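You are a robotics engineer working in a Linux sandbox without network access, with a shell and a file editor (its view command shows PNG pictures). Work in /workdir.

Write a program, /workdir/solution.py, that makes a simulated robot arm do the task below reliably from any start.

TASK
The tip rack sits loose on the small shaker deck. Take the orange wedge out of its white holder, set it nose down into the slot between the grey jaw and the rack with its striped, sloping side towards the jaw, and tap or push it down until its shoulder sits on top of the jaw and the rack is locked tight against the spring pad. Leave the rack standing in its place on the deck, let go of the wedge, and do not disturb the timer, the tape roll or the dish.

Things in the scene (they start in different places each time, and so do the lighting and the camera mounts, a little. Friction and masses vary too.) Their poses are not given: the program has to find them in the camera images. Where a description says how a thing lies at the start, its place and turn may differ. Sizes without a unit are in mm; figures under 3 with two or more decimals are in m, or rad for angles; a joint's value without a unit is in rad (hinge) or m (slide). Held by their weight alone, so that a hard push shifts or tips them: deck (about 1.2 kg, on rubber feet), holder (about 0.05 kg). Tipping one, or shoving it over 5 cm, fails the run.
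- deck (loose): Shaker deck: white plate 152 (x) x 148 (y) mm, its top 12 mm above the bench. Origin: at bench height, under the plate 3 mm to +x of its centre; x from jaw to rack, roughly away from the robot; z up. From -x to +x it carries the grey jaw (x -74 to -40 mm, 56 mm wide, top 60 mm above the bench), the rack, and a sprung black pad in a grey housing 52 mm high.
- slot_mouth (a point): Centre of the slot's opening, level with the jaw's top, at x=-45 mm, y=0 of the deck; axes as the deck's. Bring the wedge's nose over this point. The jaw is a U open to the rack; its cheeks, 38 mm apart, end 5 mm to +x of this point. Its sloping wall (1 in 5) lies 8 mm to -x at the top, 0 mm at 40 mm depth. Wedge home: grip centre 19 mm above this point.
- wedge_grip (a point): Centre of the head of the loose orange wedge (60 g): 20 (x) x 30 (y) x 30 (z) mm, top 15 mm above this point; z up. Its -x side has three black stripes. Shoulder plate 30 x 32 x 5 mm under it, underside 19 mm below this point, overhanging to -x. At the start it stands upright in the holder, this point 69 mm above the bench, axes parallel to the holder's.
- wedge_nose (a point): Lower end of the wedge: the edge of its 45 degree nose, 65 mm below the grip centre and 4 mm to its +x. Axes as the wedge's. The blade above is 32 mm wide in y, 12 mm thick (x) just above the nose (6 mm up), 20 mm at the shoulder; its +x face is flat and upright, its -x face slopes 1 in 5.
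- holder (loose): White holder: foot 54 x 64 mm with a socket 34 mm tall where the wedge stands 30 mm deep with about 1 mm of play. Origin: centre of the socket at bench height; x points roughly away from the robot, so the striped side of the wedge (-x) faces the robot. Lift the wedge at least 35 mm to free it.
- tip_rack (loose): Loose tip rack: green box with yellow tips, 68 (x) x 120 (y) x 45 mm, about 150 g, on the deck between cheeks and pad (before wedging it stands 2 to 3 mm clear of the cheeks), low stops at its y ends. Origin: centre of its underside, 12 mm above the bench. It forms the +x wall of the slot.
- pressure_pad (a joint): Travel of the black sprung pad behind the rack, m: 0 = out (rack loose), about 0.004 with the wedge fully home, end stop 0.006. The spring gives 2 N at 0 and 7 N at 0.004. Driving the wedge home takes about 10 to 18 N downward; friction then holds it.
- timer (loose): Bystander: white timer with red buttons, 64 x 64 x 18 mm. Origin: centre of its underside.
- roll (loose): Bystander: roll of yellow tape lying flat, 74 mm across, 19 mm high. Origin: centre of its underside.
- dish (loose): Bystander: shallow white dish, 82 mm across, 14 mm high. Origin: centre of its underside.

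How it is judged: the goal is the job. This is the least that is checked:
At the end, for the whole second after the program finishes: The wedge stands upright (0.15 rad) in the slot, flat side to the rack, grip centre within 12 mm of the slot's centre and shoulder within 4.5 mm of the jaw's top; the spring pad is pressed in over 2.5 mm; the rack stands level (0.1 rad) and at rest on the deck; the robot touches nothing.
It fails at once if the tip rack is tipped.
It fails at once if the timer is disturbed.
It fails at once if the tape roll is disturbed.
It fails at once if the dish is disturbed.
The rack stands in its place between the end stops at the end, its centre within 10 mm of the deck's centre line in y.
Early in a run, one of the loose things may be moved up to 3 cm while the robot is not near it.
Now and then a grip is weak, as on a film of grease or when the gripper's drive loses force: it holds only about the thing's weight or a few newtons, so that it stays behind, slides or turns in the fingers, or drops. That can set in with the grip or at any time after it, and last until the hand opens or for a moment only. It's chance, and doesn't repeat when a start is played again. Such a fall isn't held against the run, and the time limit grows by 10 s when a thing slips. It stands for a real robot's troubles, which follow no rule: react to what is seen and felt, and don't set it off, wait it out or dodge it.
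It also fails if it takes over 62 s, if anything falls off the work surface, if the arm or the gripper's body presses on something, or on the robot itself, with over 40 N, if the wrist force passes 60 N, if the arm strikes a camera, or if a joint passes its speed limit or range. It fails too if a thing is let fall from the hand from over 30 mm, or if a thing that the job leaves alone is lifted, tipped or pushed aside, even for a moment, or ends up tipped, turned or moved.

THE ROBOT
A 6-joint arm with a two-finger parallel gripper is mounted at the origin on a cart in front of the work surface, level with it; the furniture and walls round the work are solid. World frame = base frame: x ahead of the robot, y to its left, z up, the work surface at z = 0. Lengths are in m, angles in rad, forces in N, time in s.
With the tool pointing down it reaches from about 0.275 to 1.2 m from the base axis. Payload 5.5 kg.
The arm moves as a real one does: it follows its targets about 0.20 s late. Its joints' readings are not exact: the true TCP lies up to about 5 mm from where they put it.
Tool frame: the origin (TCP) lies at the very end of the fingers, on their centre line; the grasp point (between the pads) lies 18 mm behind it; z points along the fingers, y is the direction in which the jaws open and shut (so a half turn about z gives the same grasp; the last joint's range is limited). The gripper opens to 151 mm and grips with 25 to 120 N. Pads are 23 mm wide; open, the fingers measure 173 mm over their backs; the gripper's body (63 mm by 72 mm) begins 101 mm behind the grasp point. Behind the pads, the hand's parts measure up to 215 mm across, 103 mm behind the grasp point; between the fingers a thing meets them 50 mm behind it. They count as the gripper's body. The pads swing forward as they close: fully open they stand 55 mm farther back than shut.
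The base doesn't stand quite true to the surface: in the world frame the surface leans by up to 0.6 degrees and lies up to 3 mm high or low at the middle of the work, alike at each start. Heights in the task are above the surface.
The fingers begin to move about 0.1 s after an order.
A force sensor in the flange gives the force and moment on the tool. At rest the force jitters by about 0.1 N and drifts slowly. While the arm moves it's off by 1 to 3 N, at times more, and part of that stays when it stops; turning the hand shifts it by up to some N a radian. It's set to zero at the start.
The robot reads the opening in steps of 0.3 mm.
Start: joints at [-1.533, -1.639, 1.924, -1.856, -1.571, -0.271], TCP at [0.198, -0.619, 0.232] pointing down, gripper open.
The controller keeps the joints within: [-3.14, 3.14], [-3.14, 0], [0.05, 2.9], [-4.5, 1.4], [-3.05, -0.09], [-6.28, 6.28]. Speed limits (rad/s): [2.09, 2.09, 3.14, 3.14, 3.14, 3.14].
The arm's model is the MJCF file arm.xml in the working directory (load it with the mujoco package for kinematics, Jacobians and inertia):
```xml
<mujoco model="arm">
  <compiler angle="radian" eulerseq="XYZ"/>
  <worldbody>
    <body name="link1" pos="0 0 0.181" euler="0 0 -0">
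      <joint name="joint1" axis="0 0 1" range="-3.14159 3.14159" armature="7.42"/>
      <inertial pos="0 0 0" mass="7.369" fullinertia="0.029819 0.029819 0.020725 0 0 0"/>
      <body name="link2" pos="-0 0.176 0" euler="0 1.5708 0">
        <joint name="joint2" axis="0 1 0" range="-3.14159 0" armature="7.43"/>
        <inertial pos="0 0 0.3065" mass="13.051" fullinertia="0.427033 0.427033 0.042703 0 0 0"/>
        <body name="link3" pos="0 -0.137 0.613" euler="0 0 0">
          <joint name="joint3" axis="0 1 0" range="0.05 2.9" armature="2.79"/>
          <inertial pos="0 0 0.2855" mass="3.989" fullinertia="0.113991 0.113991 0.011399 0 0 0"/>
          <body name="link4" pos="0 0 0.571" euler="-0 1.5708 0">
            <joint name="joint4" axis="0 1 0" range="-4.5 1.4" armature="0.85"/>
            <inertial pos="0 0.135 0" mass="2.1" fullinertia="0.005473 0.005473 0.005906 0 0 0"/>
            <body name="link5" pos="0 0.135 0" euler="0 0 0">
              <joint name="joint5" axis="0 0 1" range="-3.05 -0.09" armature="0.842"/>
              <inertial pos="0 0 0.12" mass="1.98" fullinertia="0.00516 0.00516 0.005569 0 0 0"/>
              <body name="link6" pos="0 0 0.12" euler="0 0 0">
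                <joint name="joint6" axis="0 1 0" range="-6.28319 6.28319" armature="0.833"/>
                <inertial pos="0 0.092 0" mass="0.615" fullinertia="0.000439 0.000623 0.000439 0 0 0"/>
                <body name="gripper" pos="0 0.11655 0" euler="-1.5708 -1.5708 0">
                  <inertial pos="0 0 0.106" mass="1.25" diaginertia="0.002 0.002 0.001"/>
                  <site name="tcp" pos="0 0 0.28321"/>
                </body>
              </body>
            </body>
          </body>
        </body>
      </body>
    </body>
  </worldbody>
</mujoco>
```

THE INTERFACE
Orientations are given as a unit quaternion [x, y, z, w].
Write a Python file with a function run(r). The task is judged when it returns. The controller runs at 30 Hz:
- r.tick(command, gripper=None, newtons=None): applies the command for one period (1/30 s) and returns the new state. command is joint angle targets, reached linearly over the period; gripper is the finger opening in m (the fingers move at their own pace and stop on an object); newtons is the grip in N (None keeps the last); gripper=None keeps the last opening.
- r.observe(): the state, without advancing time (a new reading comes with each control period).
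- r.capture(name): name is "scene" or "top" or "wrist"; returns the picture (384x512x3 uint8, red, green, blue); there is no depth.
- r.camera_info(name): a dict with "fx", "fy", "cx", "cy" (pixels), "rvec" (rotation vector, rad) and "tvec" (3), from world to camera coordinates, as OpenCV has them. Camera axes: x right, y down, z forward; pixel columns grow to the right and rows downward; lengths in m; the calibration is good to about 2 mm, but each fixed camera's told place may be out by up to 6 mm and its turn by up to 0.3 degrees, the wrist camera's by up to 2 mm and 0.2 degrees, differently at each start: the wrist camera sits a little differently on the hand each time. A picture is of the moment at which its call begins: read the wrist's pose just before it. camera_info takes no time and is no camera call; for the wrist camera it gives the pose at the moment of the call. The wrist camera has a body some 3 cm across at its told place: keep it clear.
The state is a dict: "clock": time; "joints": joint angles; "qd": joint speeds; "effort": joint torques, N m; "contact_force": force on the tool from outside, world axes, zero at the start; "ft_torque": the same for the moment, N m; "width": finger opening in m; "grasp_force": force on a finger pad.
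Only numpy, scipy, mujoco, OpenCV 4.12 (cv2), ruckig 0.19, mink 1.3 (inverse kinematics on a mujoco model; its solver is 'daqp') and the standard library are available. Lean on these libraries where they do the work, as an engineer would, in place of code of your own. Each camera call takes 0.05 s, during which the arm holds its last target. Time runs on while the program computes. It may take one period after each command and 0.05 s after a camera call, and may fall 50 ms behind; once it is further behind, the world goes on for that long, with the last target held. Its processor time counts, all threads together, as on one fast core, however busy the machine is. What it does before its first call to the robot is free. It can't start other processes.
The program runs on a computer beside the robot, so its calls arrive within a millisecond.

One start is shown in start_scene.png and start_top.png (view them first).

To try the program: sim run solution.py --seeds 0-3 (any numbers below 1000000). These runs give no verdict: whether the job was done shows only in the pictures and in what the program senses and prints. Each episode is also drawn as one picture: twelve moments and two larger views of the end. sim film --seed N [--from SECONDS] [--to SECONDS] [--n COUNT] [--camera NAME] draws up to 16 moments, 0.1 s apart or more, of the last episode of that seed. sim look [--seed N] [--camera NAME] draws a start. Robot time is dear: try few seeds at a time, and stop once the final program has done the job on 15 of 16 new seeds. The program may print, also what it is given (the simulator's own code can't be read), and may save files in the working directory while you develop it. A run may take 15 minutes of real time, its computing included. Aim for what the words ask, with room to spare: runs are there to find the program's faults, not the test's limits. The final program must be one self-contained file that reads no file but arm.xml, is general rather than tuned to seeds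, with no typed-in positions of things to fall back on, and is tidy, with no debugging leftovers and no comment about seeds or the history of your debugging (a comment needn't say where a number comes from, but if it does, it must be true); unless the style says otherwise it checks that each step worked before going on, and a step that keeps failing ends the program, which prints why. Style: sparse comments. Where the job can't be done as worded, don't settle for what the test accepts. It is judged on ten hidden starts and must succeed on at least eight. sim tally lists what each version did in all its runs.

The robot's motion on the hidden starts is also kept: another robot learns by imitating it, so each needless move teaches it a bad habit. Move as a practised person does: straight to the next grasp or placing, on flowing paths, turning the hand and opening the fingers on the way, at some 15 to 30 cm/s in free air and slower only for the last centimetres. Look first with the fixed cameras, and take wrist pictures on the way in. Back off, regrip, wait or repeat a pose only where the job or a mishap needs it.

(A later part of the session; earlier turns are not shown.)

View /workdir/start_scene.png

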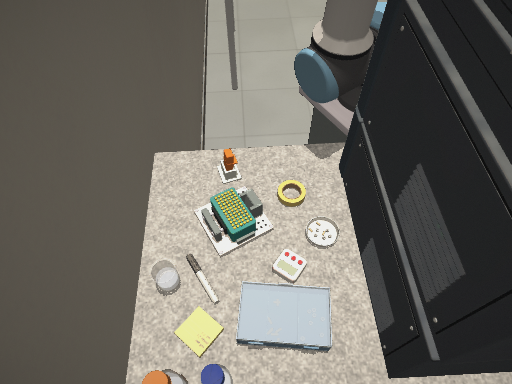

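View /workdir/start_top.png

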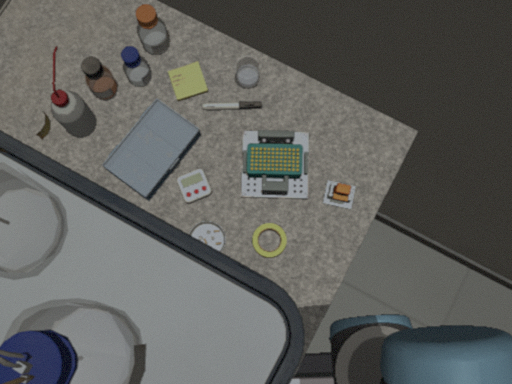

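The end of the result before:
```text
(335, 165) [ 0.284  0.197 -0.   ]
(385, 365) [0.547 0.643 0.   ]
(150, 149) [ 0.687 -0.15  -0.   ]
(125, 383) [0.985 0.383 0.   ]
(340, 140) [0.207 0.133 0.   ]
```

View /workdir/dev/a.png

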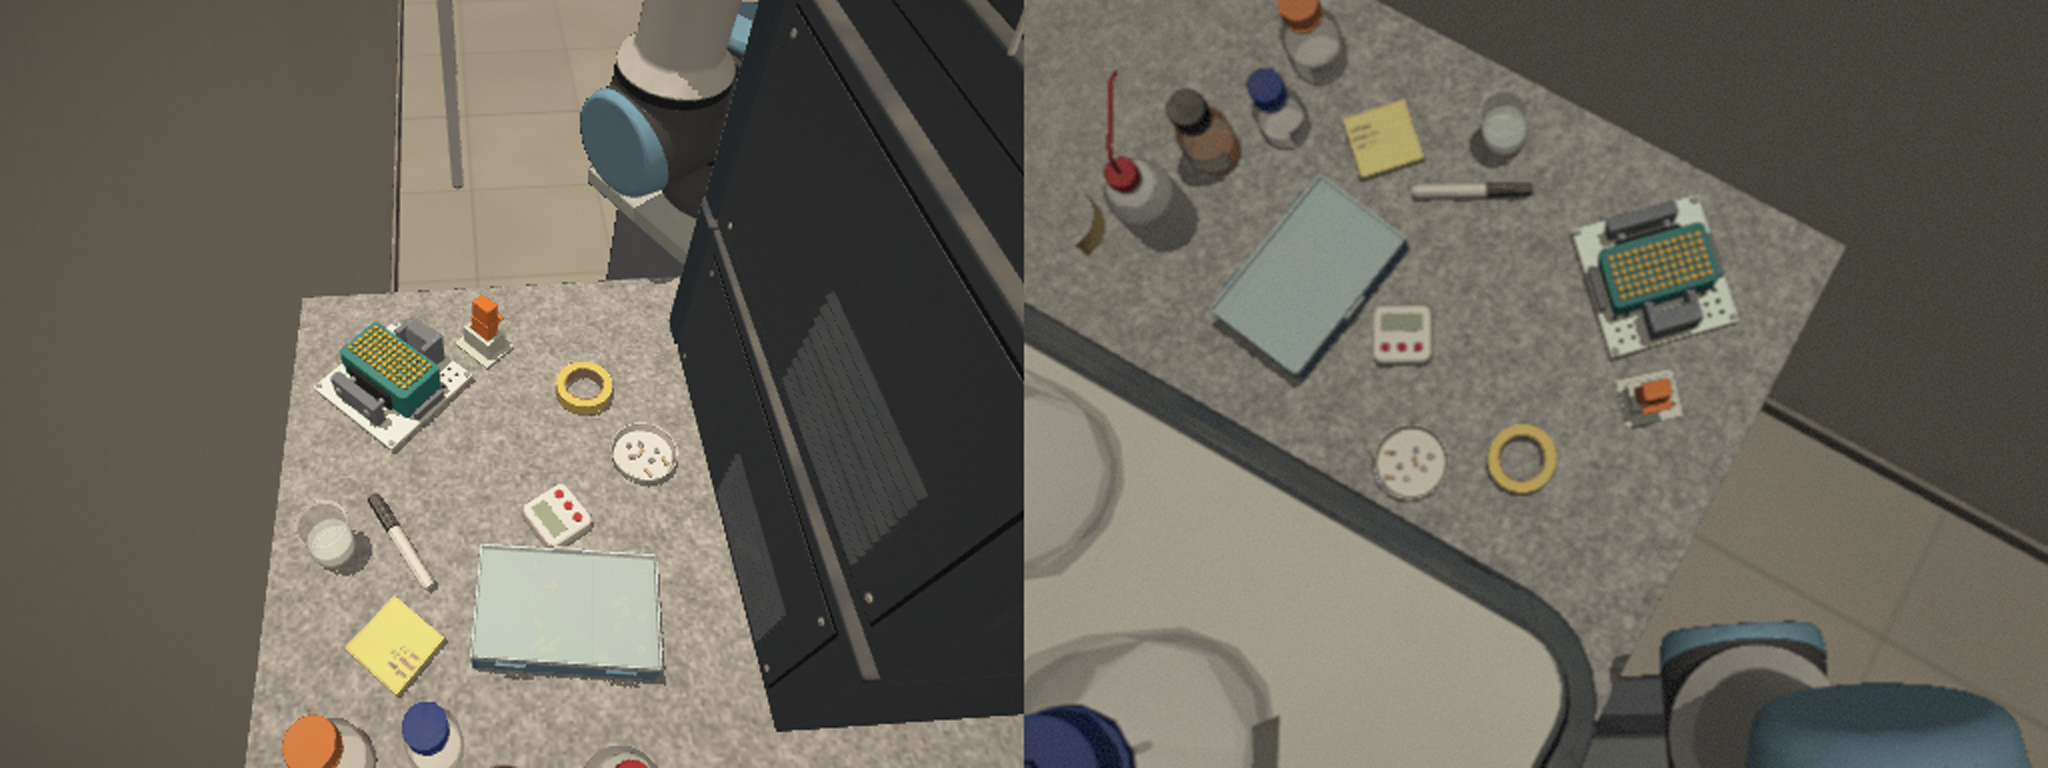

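```bash
cd /workdir; cat > dev/explore.py <<'E'
import numpy as np, pickle, mujoco, mink, time
from scipy.spatial.transform import Rotation as Ro
m=mujoco.MjModel.from_xml_path('arm.xml');cfg=mink.Configuration(m)
task=mink.FrameTask('tcp','site',1.,1.)
def Rof(yaw,t): return (Ro.from_euler('z',yaw)*Ro.from_euler('y',t)*Ro.from_euler('x',np.pi)).as_matrix()
def ik(p):
    task.set_target(mink.SE3.from_rotation_and_translation(mink.SO3.from_matrix(Rof(p[3],p[4])),p[:3]))
    for i in range(3): cfg.integrate_inplace(mink.solve_ik(cfg,[task],1.,'daqp',damping=1e-6),1.)
    return cfg.q.copy()
def run(r):
    s=r.observe();cfg.update(s['joints']);T=cfg.get_transform_frame_to_world('tcp','site').as_matrix()
    cur=np.r_[T[:3,3],np.arctan2(T[1,0],T[0,0]),0];log=[];pics=[]
    def snap(n='wrist'):
        pics.append((n,r.observe(),r.camera_info(n),r.capture(n)))
    def go(p,T,g=None,hold=.5,every=0):
        nonlocal cur
        p=np.array(p,float);n=int(T*30)
        for i in range(n+int(hold*30)):
            u=min(1,(i+1)/n);c=cur+(p-cur)*u**3*(10-15*u+6*u*u);q=ik(c);s=r.tick(q,g,40);log.append((c,q,s))
            if every and i%every==every-1: snap()
        cur=p;snap()
    snap('top');snap('scene')
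    go([.5,.0,.22,0,0],3,.06,every=15)
    go([.503,.075,.16,.15,0],1)
    go([.503,.075,.10,.15,0],.8);snap('scene')
    go([.585,.05,.13,.28,0],1,.03);snap('scene')
    go([.5,.0,.3,-1.3,0],1.5)
    go([.5,.0,.4,-np.pi,0],1.8,.06)
    go([.52,.05,.5,-np.pi-.3,.9],2.0)
    go([.503,.075,.16,.15-np.pi,0],2.5)
    go([.503,.075,.10,.15-np.pi,0],.8);snap('scene')
    go([.585,.05,.13,.28-np.pi,0],1,.03);snap('scene')
    pickle.dump((log,pics),open('data/ex.pkl','wb'))
E
python - <<'E'
import sys;sys.path.insert(0,'dev')
from explore import *
cfg.update(np.array([-1.533, -1.639, 1.924, -1.856, -1.571, -0.271]))
for p in ([.3,-.4,.22,-.8,0],[.5,0,.22,0,0],[.5,0,.3,-1.3,0],[.5,0,.4,-np.pi,0],[.52,.05,.5,-np.pi-.3,.9],[.379,.167,.07,-np.pi,0]):
    for k in range(5):q=ik(np.array(p))
    print(q.round(2),cfg.data.xpos[3:].round(2).tolist(),Rof(p[3],p[4])[:,2].round(2))
E
```

```text
[-1.28 -1.91  2.16 -1.82 -1.57 -0.48] [[-0.02, 0.21, 0.76], [0.14, -0.32, 0.62], [0.27, -0.28, 0.62], [0.3, -0.4, 0.62], [0.3, -0.4, 0.5]] [-0. -0. -1.]
[-0.36 -1.91  2.16 -1.82 -1.57 -0.36] [[-0.18, 0.11, 0.76], [0.34, -0.08, 0.62], [0.39, 0.04, 0.62], [0.5, -0.0, 0.62], [0.5, 0.0, 0.5]] [ 0. -0. -1.]
[-0.36 -1.94  2.03 -1.66 -1.57  0.94] [[-0.19, 0.11, 0.75], [0.34, -0.08, 0.7], [0.39, 0.04, 0.7], [0.5, -0.0, 0.7], [0.5, 0.0, 0.58]] [-0. -0. -1.]
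[-0.36 -1.94  1.86 -1.49 -1.57  2.79] [[-0.19, 0.11, 0.75], [0.34, -0.08, 0.8], [0.39, 0.04, 0.8], [0.5, 0.0, 0.8], [0.5, 0.0, 0.68]] [-0.  0. -1.]
[-0.15 -2.39  2.29 -2.37 -1.69  3.24] [[-0.44, 0.11, 0.6], [0.13, 0.02, 0.65], [0.15, 0.15, 0.65], [0.22, 0.14, 0.75], [0.31, 0.12, 0.68]] [ 0.75 -0.23 -0.62]
[-0.02 -1.98  2.48 -2.07 -1.57  3.12] [[-0.25, 0.04, 0.74], [0.26, 0.03, 0.47], [0.26, 0.17, 0.47], [0.38, 0.17, 0.47], [0.38, 0.17, 0.35]] [-0.  0. -1.]
```

```bash
cd /workdir; sed -i '/-np.pi-.3,.9/d; s/go(\[.5,.0,.4,-np.pi,0\],1.8/go([.5,.0,.3,-np.pi,0],1.8/; s/.15-np.pi,0\],2.5/.15-np.pi,0],1.2/' dev/explore.py; sim run dev/explore.py --seeds 1; cat > dev/v3.py <<'E'
import pickle,cv2,numpy as np
log,pics=pickle.load(open('data/ex.pkl','rb'))
L=[p[3] for p in pics[4:]];print(len(L))
while len(L)%4:L.append(L[0]*0)
cv2.imwrite('dev/a.png',np.vstack([np.hstack(L[i:i+4]) for i in range(0,len(L),4)])[...,::-1])
E
python dev/v3.py; ls pics
```

View /workdir/dev/a.png

```text
seed 1: stopped at 1.17 s: the arm or the gripper's body pressed on something with over 40 N (arm upper on tray_right_c3) (1.17 s)
  peaks (forces smoothed over 0.04 s; joint_speed as a share of its limit): {'wrist_N': 4.87, 'joint_speed': 0.15}
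seed 1 drawn, picture: /workdir/pics/film_13_1.png
1 run
film_13_1.png
look_1.png
look_2.png
Traceback (most recent call last):
  File "/workdir/dev/v3.py", line 2, in <module>
    log,pics=pickle.load(open('data/ex.pkl','rb'))
                         ~~~~^^^^^^^^^^^^^^^^^^^^
FileNotFoundError: [Errno 2] No such file or directory: 'data/ex.pkl'
```

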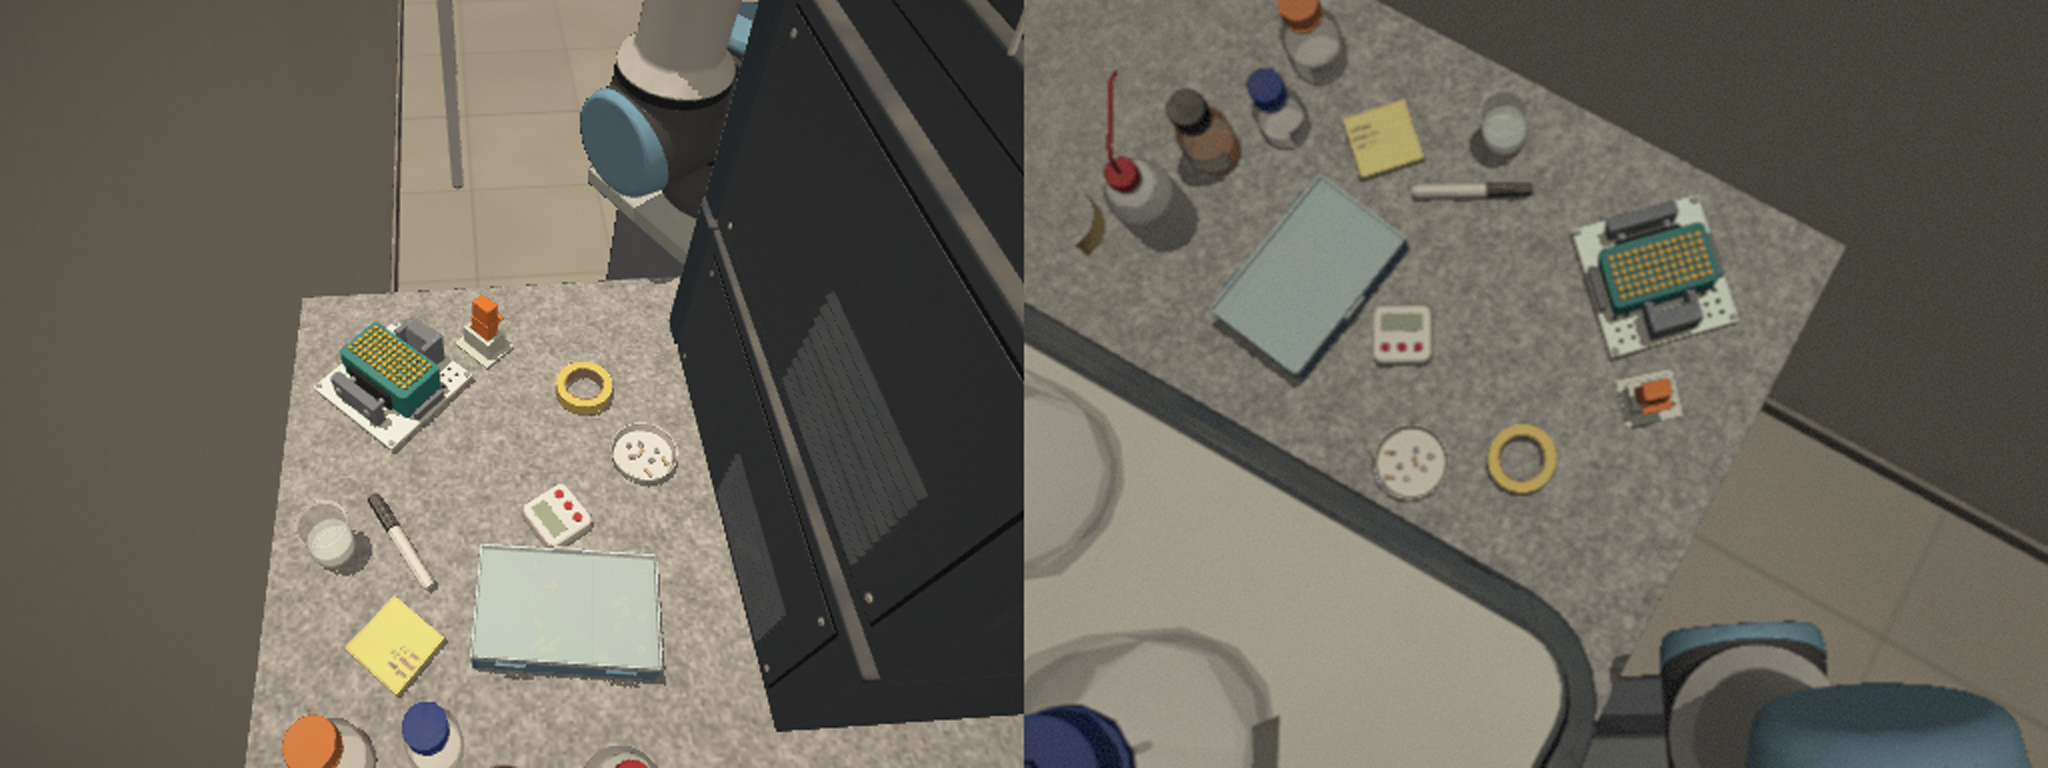

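View /workdir/pics/film_13_1.png

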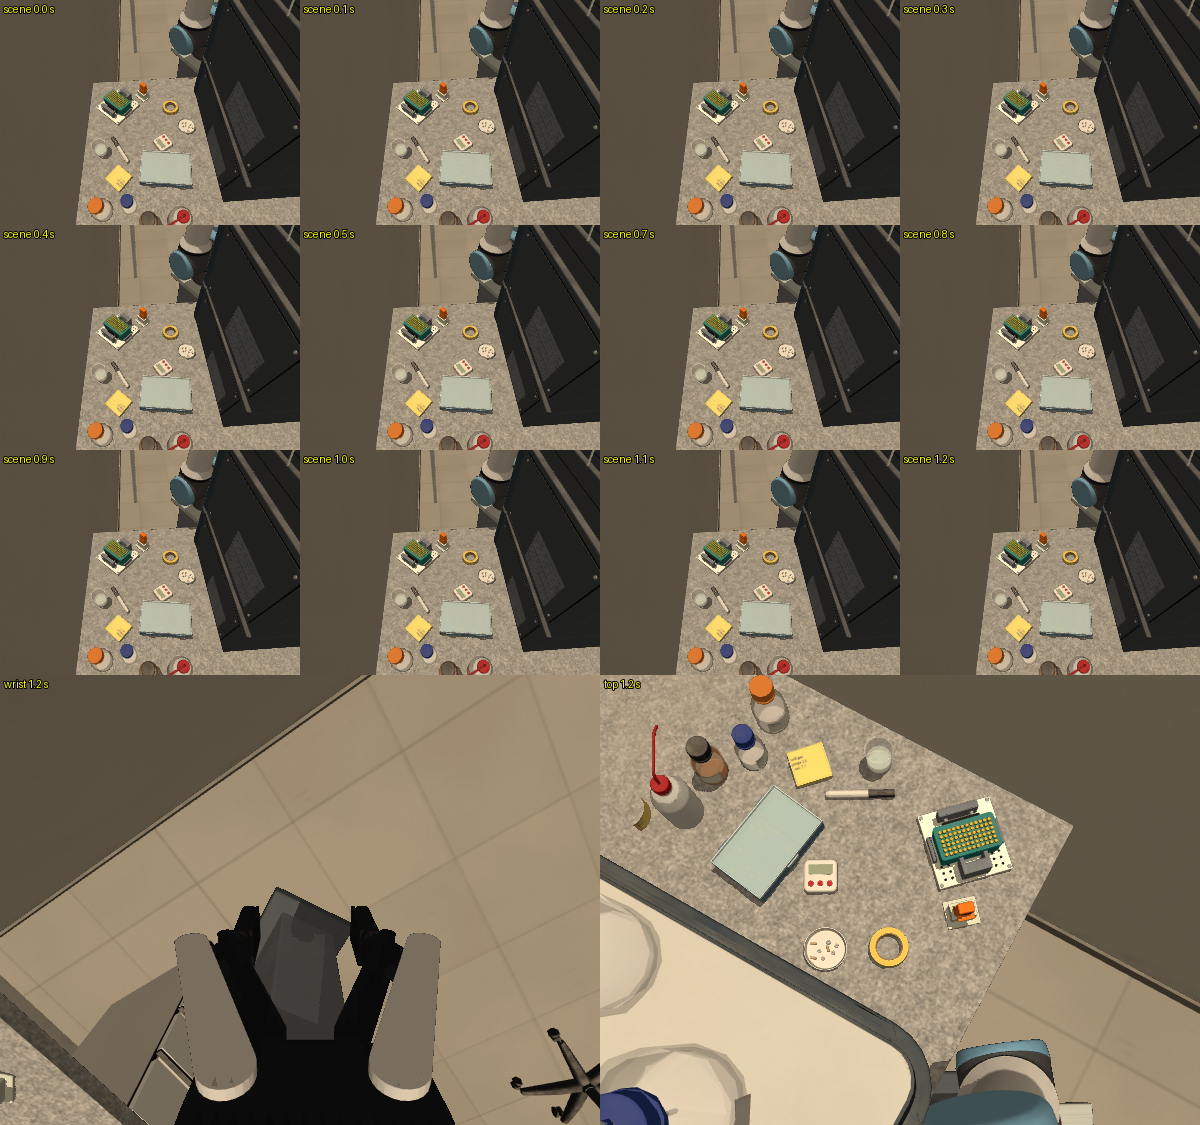

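```bash
cd /workdir; cat > dev/v4.py <<'E'
import pickle,glob,cv2,numpy as np
fs=sorted(glob.glob('data/g_*'))
def ortho(img,ci,z,x0,x1,y0,y1,s):
    R=cv2.Rodrigues(ci['rvec'])[0];K=np.array([[ci['fx'],0,ci['cx']],[0,ci['fy'],ci['cy']],[0,0,1]])
    H=K@np.c_[R[:,0],R[:,1],R[:,2]*z+ci['tvec']]
    A=np.array([[0,-1/s,x1],[-1/s,0,y1],[0,0,1]])
    return cv2.warpPerspective(img,H@A,(int((y1-y0)*s),int((x1-x0)*s)),flags=cv2.INTER_CUBIC|cv2.WARP_INVERSE_MAP)
D=[pickle.load(open(f,'rb')) for f in fs]
def g(d,*b): 
    return cv2.GaussianBlur(cv2.cvtColor(ortho(d['top'],d['top_i'],0,*b,500),cv2.COLOR_RGB2GRAY).astype('f4'),(0,0),1.5)
def sh(d,b):
    a=g(D[0],*b);m=.07;c=g(d,b[0]-m,b[1]+m,b[2]-m,b[3]+m)
    e=lambda x:np.hypot(cv2.Sobel(x,5,1,0),cv2.Sobel(x,5,0,1))
    _,v,_,l=cv2.minMaxLoc(cv2.matchTemplate(e(c),e(a),cv2.TM_CCOEFF_NORMED));return -(np.array(l[::-1])/500-m)
C=[];P=[]
for d in D:
    R=cv2.Rodrigues(d['top_i']['rvec'])[0];c=-R.T@d['top_i']['tvec']
    b=sh(d,(.62,.72,-.17,-.09));t=sh(d,(.2,.33,.14,.3));C.append(c[:2]+0);P.append(t-b)
C=np.array(C);P=np.array(P);C-=C.mean(0);P-=P.mean(0);k=-(C*P).sum()/(C*C).sum();k2=-(P*P).sum()/(C*P).sum();print(k,k2,1.365*k/(1+k),1.365*k2/(1+k2))
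# mean views in corridor axes (n to the right, s up)
def cor(d,cam,z,n0=-.1,n1=.3,s0=.1,s1=.5,sc=1500):
    ci=d[cam+'_i'];R=cv2.Rodrigues(ci['rvec'])[0];K=np.array([[ci['fx'],0,ci['cx']],[0,ci['fy'],ci['cy']],[0,0,1]])
    H=K@np.c_[R[:,0],R[:,1],R[:,2]*z+ci['tvec']]
    A=np.array([[.866,.5,0],[-.5,.866,0],[0,0,1]])@np.array([[1/sc,0,n0],[0,-1/sc,s1],[0,0,1]])
    return cv2.warpPerspective(d[cam],H@A,(600,600),flags=cv2.INTER_CUBIC|cv2.WARP_INVERSE_MAP).astype('f4')
L=[np.mean([cor(d,c,z) for d in D],0) for c,z in(('top',.6),('top',.7),('top',.8),('scene',0),('top',0),('top',.18))]
L=[np.clip(255*(l/255)**.6,0,255).astype('u1') for l in L]
for l in L:
    for i in range(0,600,75): l[i,::4]=(255,0,0);l[::4,i]=(255,0,0)
cv2.imwrite('dev/a.png',np.vstack([np.hstack(L[:3]),np.hstack(L[3:])])[...,::-1])
E
python dev/v4.py
```

View /workdir/dev/a.png

```text
1.4744524940639552 1.592573541223056 0.8133628183307041 0.8384961310466602
```

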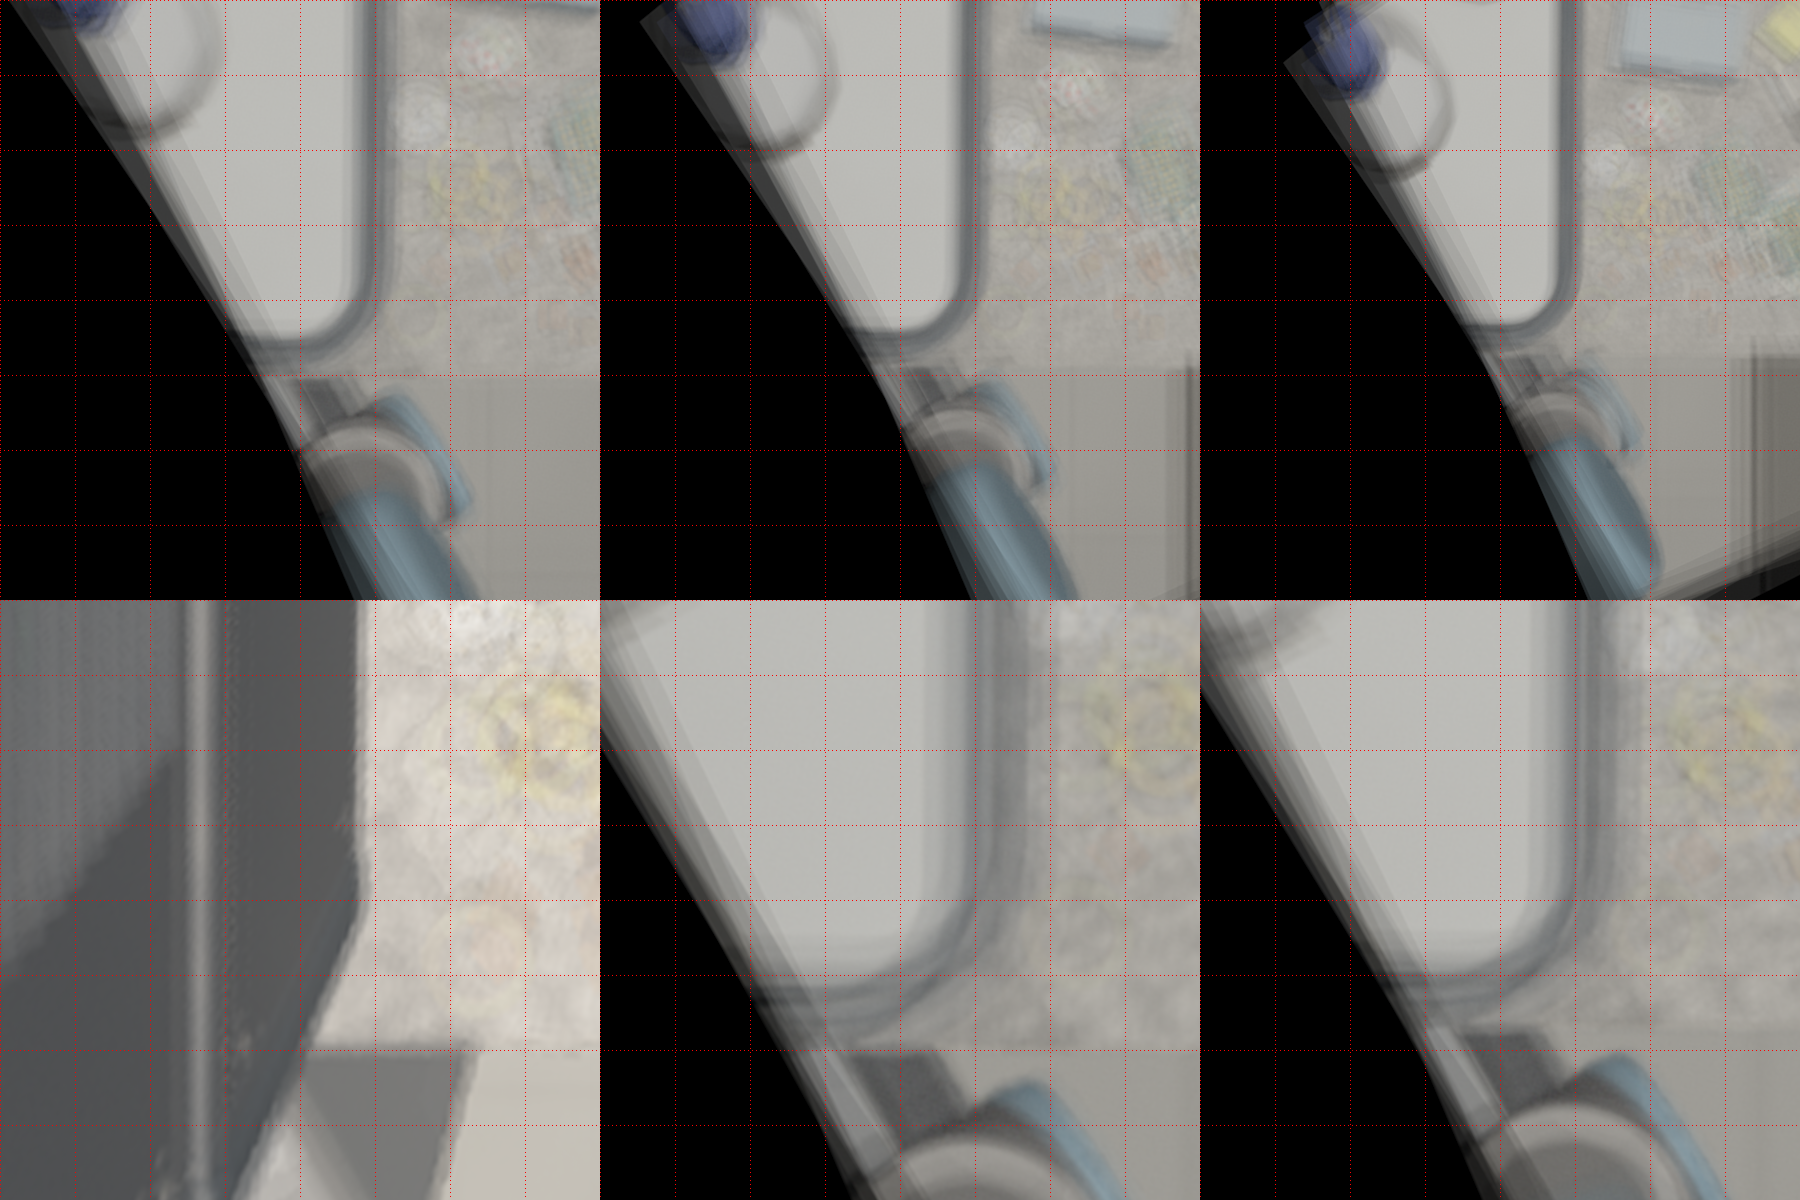

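```bash
cd /workdir; cat > dev/clear.py <<'E'
import sys;sys.path.insert(0,'dev')
from explore import *
N=np.array([[.866,-.5,0],[.5,.866,0],[0,0,1]])
a=np.linspace(0,6.283,24)
def unit(P):
    P=P@N.T;d=np.c_[P[:,0]-.115,.312-P[:,1]]
    return (np.linalg.norm(np.maximum(d,0),axis=1)+np.minimum(d.max(1),0)-.04)
def clr(q):
    cfg.update(q);D=cfg.data;W=lambda b,P:D.xpos[b]+np.atleast_2d(P)@D.xmat[b].reshape(3,3).T
    el=unit(W(2,np.c_[.06*np.cos(a),a*0+.06,.613+.06*np.sin(a)])).min()
    w2=unit(W(5,[[0,0,-.02],[0,0,.05],[0,0,.12]])).min()-.046
    return el,w2
if __name__=='__main__':
  cfg.update(np.array([-1.533, -1.639, 1.924, -1.856, -1.571, -0.271]))
  for k in range(5):q=ik(np.array([.236,-.541,.23,-1.1,0]))
  print('hit',q.round(2),clr(q))
  for z in(.23,.18,.14,.10):
   for n in(.56,.575,.59):
    o=[]
    for s in np.arange(-.45,.21,.05):
        for k in range(4):q=ik(np.r_[N.T@[n,s,z],-2,0])
        o.append(int(1000*clr(q)[0]))
    print(z,n,o)
  print(N@[.198,-.619,0])
E
python dev/clear.py
```

```text
hit [-1.46 -1.74  2.02 -1.85 -1.57 -0.36] (np.float64(-0.0012811317469943115), np.float64(0.5295775075076349))
0.23 0.56 [115, 77, 45, 21, 1, -13, -22, -25, -22, -14, -1, 12, 28, 38]
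0.23 0.575 [123, 85, 53, 29, 10, -4, -13, -16, -14, -8, 2, 15, 29, 37]
0.23 0.59 [130, 93, 61, 37, 18, 4, -5, -9, -7, -2, 6, 18, 30, 36]
0.18 0.56 [131, 93, 59, 33, 13, -2, -12, -16, -15, -8, 1, 15, 29, 37]
0.18 0.575 [139, 101, 67, 42, 21, 6, -4, -8, -8, -2, 6, 17, 30, 36]
0.18 0.59 [146, 109, 75, 49, 29, 14, 4, -1, -1, 2, 10, 20, 30, 35]
0.14 0.56 [148, 109, 74, 46, 25, 8, -2, -8, -8, -3, 6, 17, 30, 36]
0.14 0.575 [155, 117, 82, 54, 33, 16, 5, 0, -1, 2, 10, 20, 30, 35]
0.14 0.59 [162, 125, 90, 62, 41, 25, 13, 7, 5, 8, 14, 22, 31, 35]
0.1 0.56 [167, 129, 93, 62, 39, 22, 9, 2, 0, 4, 11, 20, 31, 35]
0.1 0.575 [174, 136, 101, 70, 47, 30, 17, 10, 7, 9, 15, 23, 31, 34]
0.1 0.59 [181, 144, 109, 78, 55, 37, 25, 17, 14, 15, 19, 25, 32, 34]
[ 0.480968 -0.437054  0.      ]
```

```bash
cd /workdir; cat > dev/v5.py <<'E'
import pickle,glob,cv2,numpy as np
D=[pickle.load(open(f,'rb')) for f in sorted(glob.glob('data/g_*'))]
def cor(d,cam,z,n0,s1,sc=1500):
    ci=d[cam+'_i'];R=cv2.Rodrigues(ci['rvec'])[0];K=np.array([[ci['fx'],0,ci['cx']],[0,ci['fy'],ci['cy']],[0,0,1]])
    H=K@np.c_[R[:,0],R[:,1],R[:,2]*z+ci['tvec']]
    A=np.array([[.866,.5,0],[-.5,.866,0],[0,0,1]])@np.array([[1/sc,0,n0],[0,-1/sc,s1],[0,0,1]])
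    return cv2.warpPerspective(d[cam],H@A,(450,600),flags=cv2.INTER_CUBIC|cv2.WARP_INVERSE_MAP).astype('f4')
rows=[]
for z in(0,-.8,-.95):
  L=[np.mean([cor(d,c,z,.5,s) for d in D],0) for c,s in(('top',.4 if z==0 else .1),('scene',.4 if z==0 else -.3),('wrist',-.3),('wrist',0.1))]
  L=[np.clip(255*(l/255)**.6,0,255).astype('u1')[100:400].copy() for l in L]
  for l in L:
    for i in range(0,450,75): l[::4,i]=(255,0,0)
  rows.append(np.hstack(L))
cv2.imwrite('dev/a.png',np.vstack(rows)[...,::-1])
E
python dev/v5.py
```

View /workdir/dev/a.png

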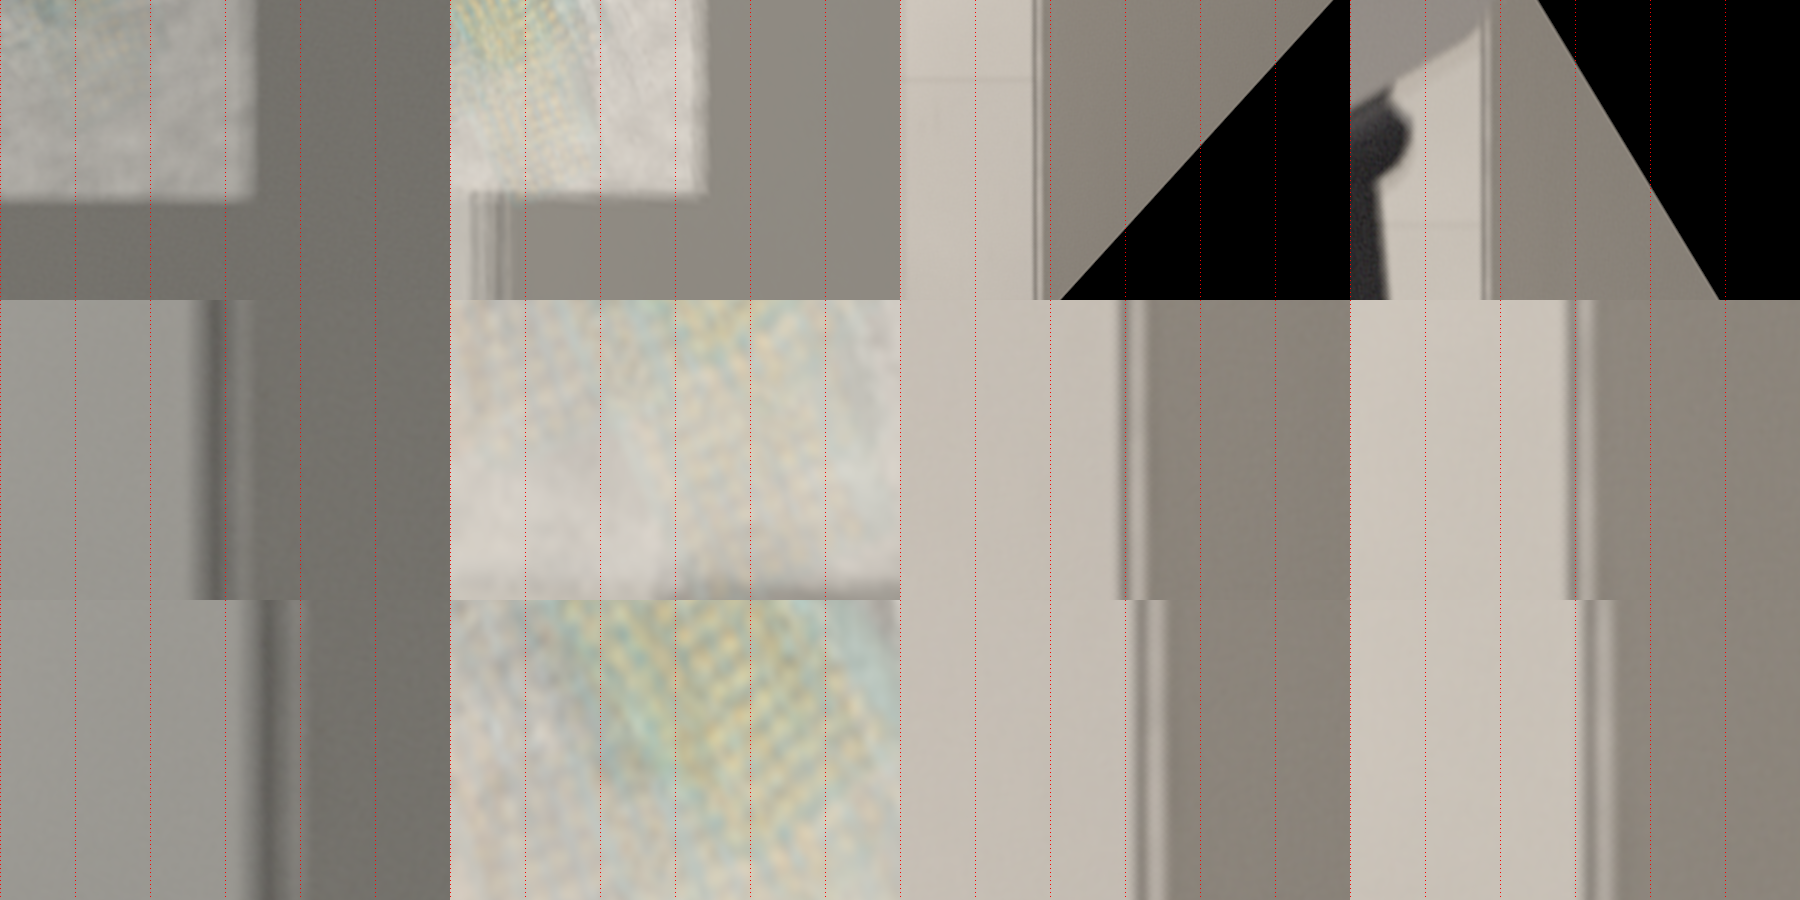

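```bash
cd /workdir; cat > dev/v6.py <<'E'
import pickle,glob,cv2,numpy as np
D=[pickle.load(open(f,'rb')) for f in sorted(glob.glob('data/g_*'))]
rows=[]
for cam,sl in(('top',np.s_[80:290,190:400]),('scene',np.s_[110:320,140:350])):
  A=[];B=[]
  for d in D[::2]:
    im=d[cam].astype('f4');m=np.median(im[sl].reshape(-1,3),0);print(cam,m)
    im=im*(m.mean()/m);h=cv2.cvtColor(im/255,cv2.COLOR_RGB2HSV)
    o=np.zeros_like(d[cam]);s=h[...,1]>.4
    o[s&(h[...,0]<33)]=(255,0,0);o[s&(h[...,0]>=33)&(h[...,0]<40)]=(255,0,255);o[s&(h[...,0]>=40)&(h[...,0]<70)]=(255,255,0);o[(h[...,1]>.3)&(h[...,0]>140)&(h[...,0]<195)]=(0,255,0)
    A.append(np.clip(im[sl],0,255).astype('u1'));B.append(o[sl])
  rows+=[np.hstack(A),np.hstack(B)]
cv2.imwrite('dev/a.png',cv2.resize(np.vstack(rows),None,fx=1.5,fy=1.5)[...,::-1])
E
python dev/v6.py
```

View /workdir/dev/a.png

```text
top [121. 116. 105.]
top [124. 120. 111.]
top [139. 133. 122.]
top [119. 117. 113.]
top [131. 128. 120.]
top [128. 123. 114.]
scene [171. 160. 141.]
scene [168. 160. 150.]
scene [204. 198. 180.]
scene [191. 187. 180.]
scene [193. 185. 176.]
scene [172. 161. 146.]
```

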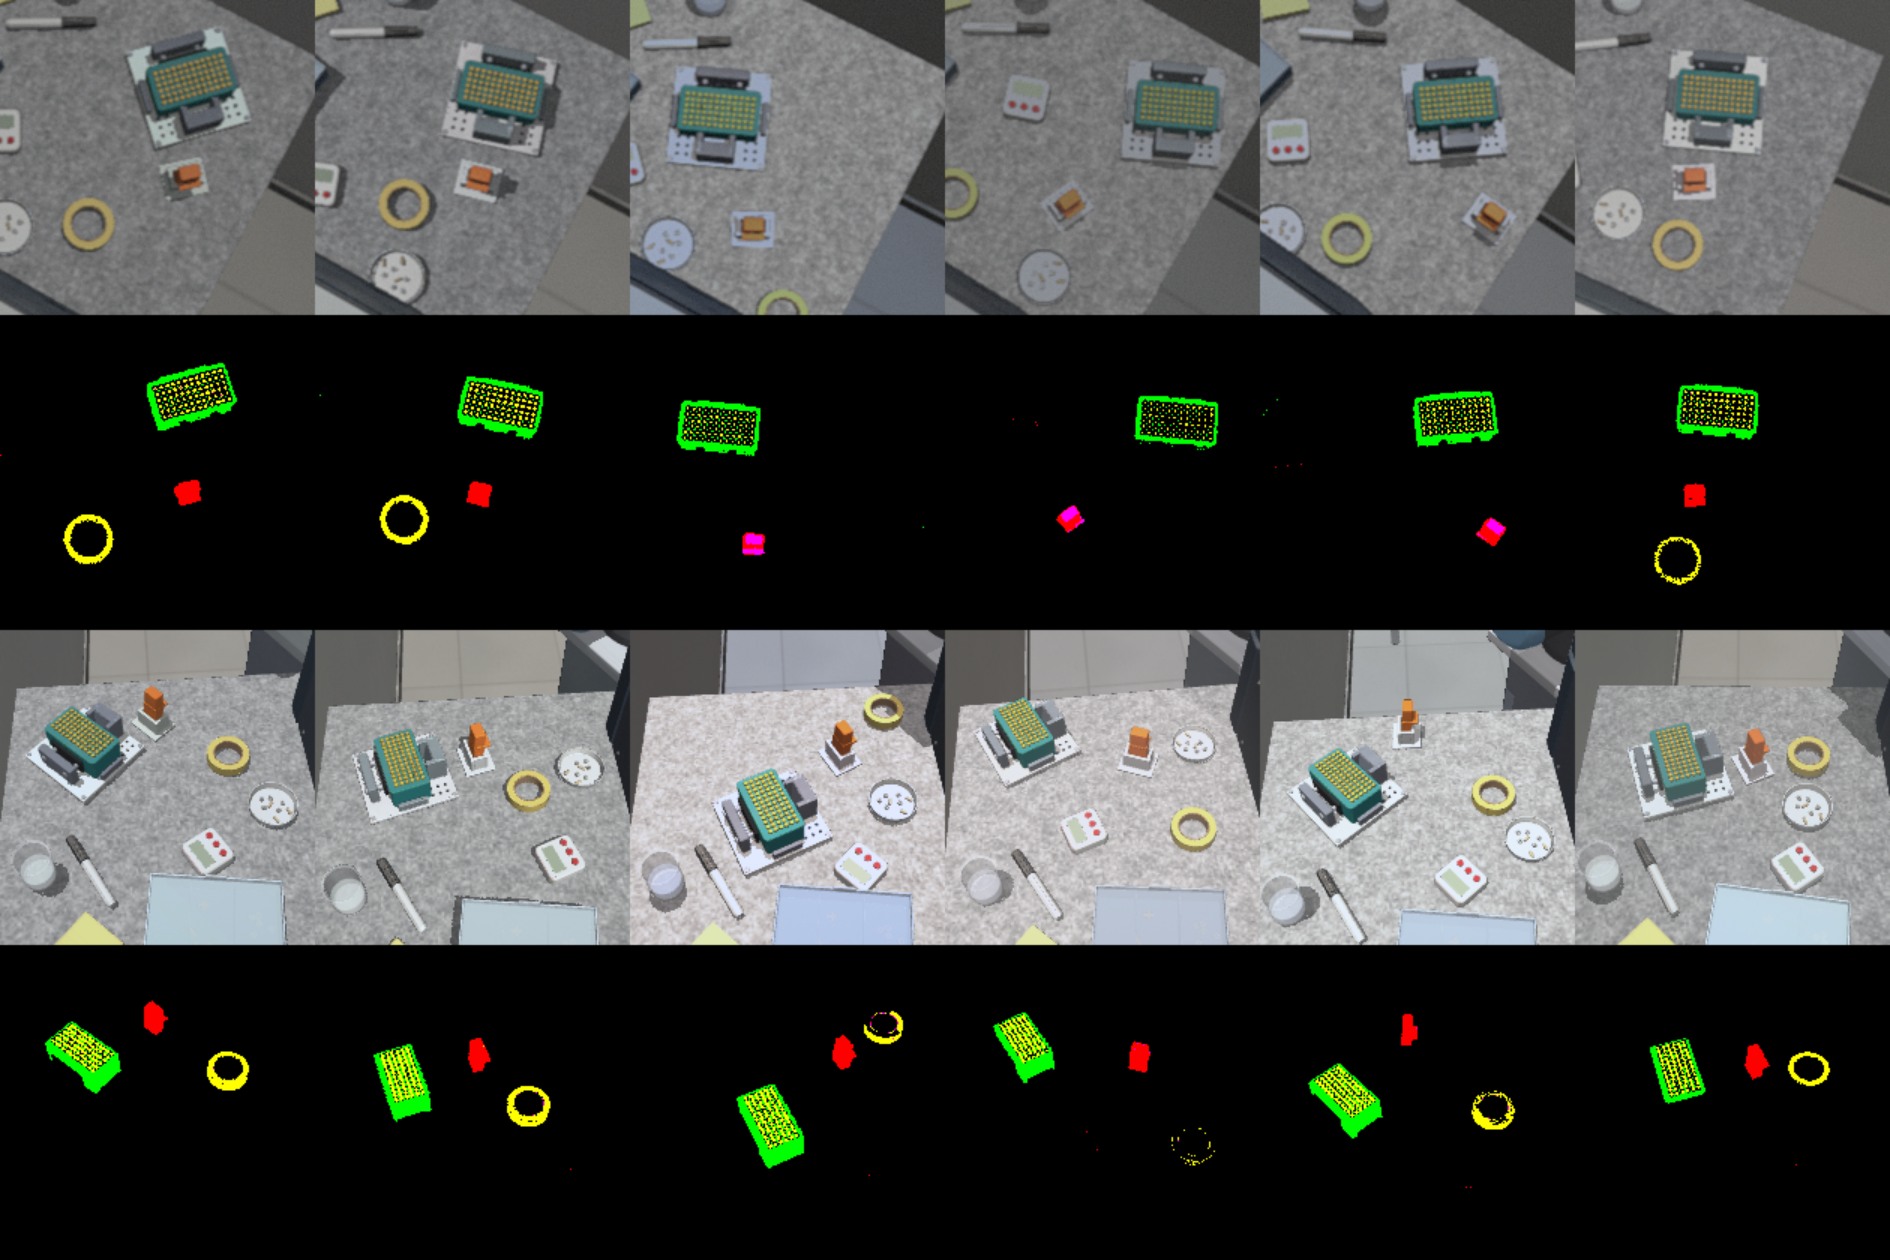

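```bash
cd /workdir; cat > dev/explore2.py <<'E'
import numpy as np, pickle, mujoco, mink, time
from scipy.spatial.transform import Rotation as Ro
from scipy.interpolate import BSpline
m=mujoco.MjModel.from_xml_path('arm.xml');cfg=mink.Configuration(m)
task=mink.FrameTask('tcp','site',1.,1.)
N=np.array([[.866,-.5,0],[.5,.866,0],[0,0,1]])
def Rof(yaw,t): return (Ro.from_euler('z',yaw)*Ro.from_euler('y',t)*Ro.from_euler('x',np.pi)).as_matrix()
def ik(p):
    task.set_target(mink.SE3.from_rotation_and_translation(mink.SO3.from_matrix(Rof(p[3],p[4])),p[:3]))
    for i in range(2): cfg.integrate_inplace(mink.solve_ik(cfg,[task],1.,'daqp',damping=1e-6),1.)
    return cfg.q.copy()
def spl(P):
    P=np.array(P,float);k=min(2,len(P)-1)
    return BSpline(np.r_[[0]*k,np.linspace(0,1,len(P)-k+1),[1]*k],P,k)
C=lambda n,s,z,h:np.r_[N.T@[n,s,z],h,0]
H=-np.pi/2
ROUTE=[C(.58,-.24,.09,-2.1),C(.59,-.08,.06,-2.1),C(.575,.09,.10,-2.1),[.496,.0766,.19,H+.15,0],[.496,.0766,.13,H+.15,0]]
def run(r):
    s=r.observe();cfg.update(s['joints']);T=cfg.get_transform_frame_to_world('tcp','site').as_matrix()
    cur=np.r_[T[:3,3],np.arctan2(T[1,0],T[0,0]),0];log=[];pics=[]
    def snap(n='wrist'):
        pics.append((n,r.observe(),r.camera_info(n),r.capture(n)))
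    def go(P,T,g=None,hold=.5,at=()):
        nonlocal cur
        b=spl([cur]+P);n=int(T*30)
        for i in range(n+int(hold*30)):
            u=min(1,(i+1)/n);c=b(u*u*(3-2*u));q=ik(c);s=r.tick(q,g,40);log.append((c,q,s))
            if i in at: snap()
        cur=c;snap();pickle.dump((log,pics),open('data/ex.pkl','wb'))
    snap('top');snap('scene')
    go(ROUTE,4,.045,at=(80,90,100,110))
    go([[.496,.0766,.058,H+.15,0]],1)
    go([cur],.1,0,hold=.8)
    go([[.496,.0766,.125,H+.15,0]],1);snap('scene');snap('top')
    go([[.594,.052,.125,H+.27,0]],1,at=(20,));snap('scene');snap('top')
    pickle.dump((log,pics),open('data/ex.pkl','wb'))
E
python - <<'E'
import sys;sys.path.insert(0,'dev')
import explore2 as e,clear,numpy as np
e.cfg.update(np.array([-1.533, -1.639, 1.924, -1.856, -1.571, -0.271]))
b=e.spl([[.198,-.619,.232,-1.262,0]]+e.ROUTE)
for u in np.linspace(0,1,25):
    p=b(u);q=e.ik(p);print((e.N@p[:3]).round(3),p[3].round(2),np.round(clear.clr(q),3),round(.667-(e.N@p[:3])[0]-.098*np.cos(p[3]+.524)-.02,3))
E
```

```text
[ 0.481 -0.437  0.232] -1.26 [0.065 0.609] 0.094
[ 0.511 -0.375  0.188] -1.52 [0.046 0.568] 0.082
[ 0.537 -0.319  0.151] -1.73 [0.039 0.535] 0.075
[ 0.556 -0.269  0.122] -1.89 [0.038 0.507] 0.071
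[ 0.571 -0.226  0.099] -2.01 [0.037 0.483] 0.067
[ 0.581 -0.19   0.084] -2.08 [0.036 0.463] 0.065
[ 0.585 -0.16   0.075] -2.1 [0.034 0.445] 0.063
[ 0.586 -0.133  0.071] -2.1 [0.03  0.427] 0.061
[ 0.587 -0.106  0.069] -2.1 [0.026 0.41 ] 0.061
[ 0.587 -0.079  0.069] -2.1 [0.023 0.393] 0.061
[ 0.586 -0.051  0.071] -2.1 [0.02  0.375] 0.061
[ 0.585 -0.023  0.074] -2.1 [0.018 0.358] 0.063
[0.582 0.005 0.08 ] -2.1 [0.017 0.341] 0.065
[0.578 0.034 0.087] -2.09 [0.016 0.322] 0.069
[0.568 0.065 0.096] -2.06 [0.016 0.299] 0.076
[0.554 0.097 0.106] -2.02 [0.018 0.272] 0.085
[0.535 0.13  0.118] -1.95 [0.023 0.242] 0.098
[0.511 0.166 0.131] -1.86 [0.033 0.208] 0.113
[0.483 0.202 0.145] -1.76 [0.041 0.171] 0.132
[0.455 0.236 0.157] -1.66 [0.052 0.136] 0.15
[0.432 0.264 0.163] -1.57 [0.064 0.109] 0.166
[0.414 0.286 0.164] -1.51 [0.074 0.088] 0.178
[0.401 0.302 0.158] -1.46 [0.08  0.074] 0.187
[0.394 0.311 0.147] -1.43 [0.083 0.066] 0.193
[0.391 0.314 0.13 ] -1.42 [0.082 0.064] 0.195
```

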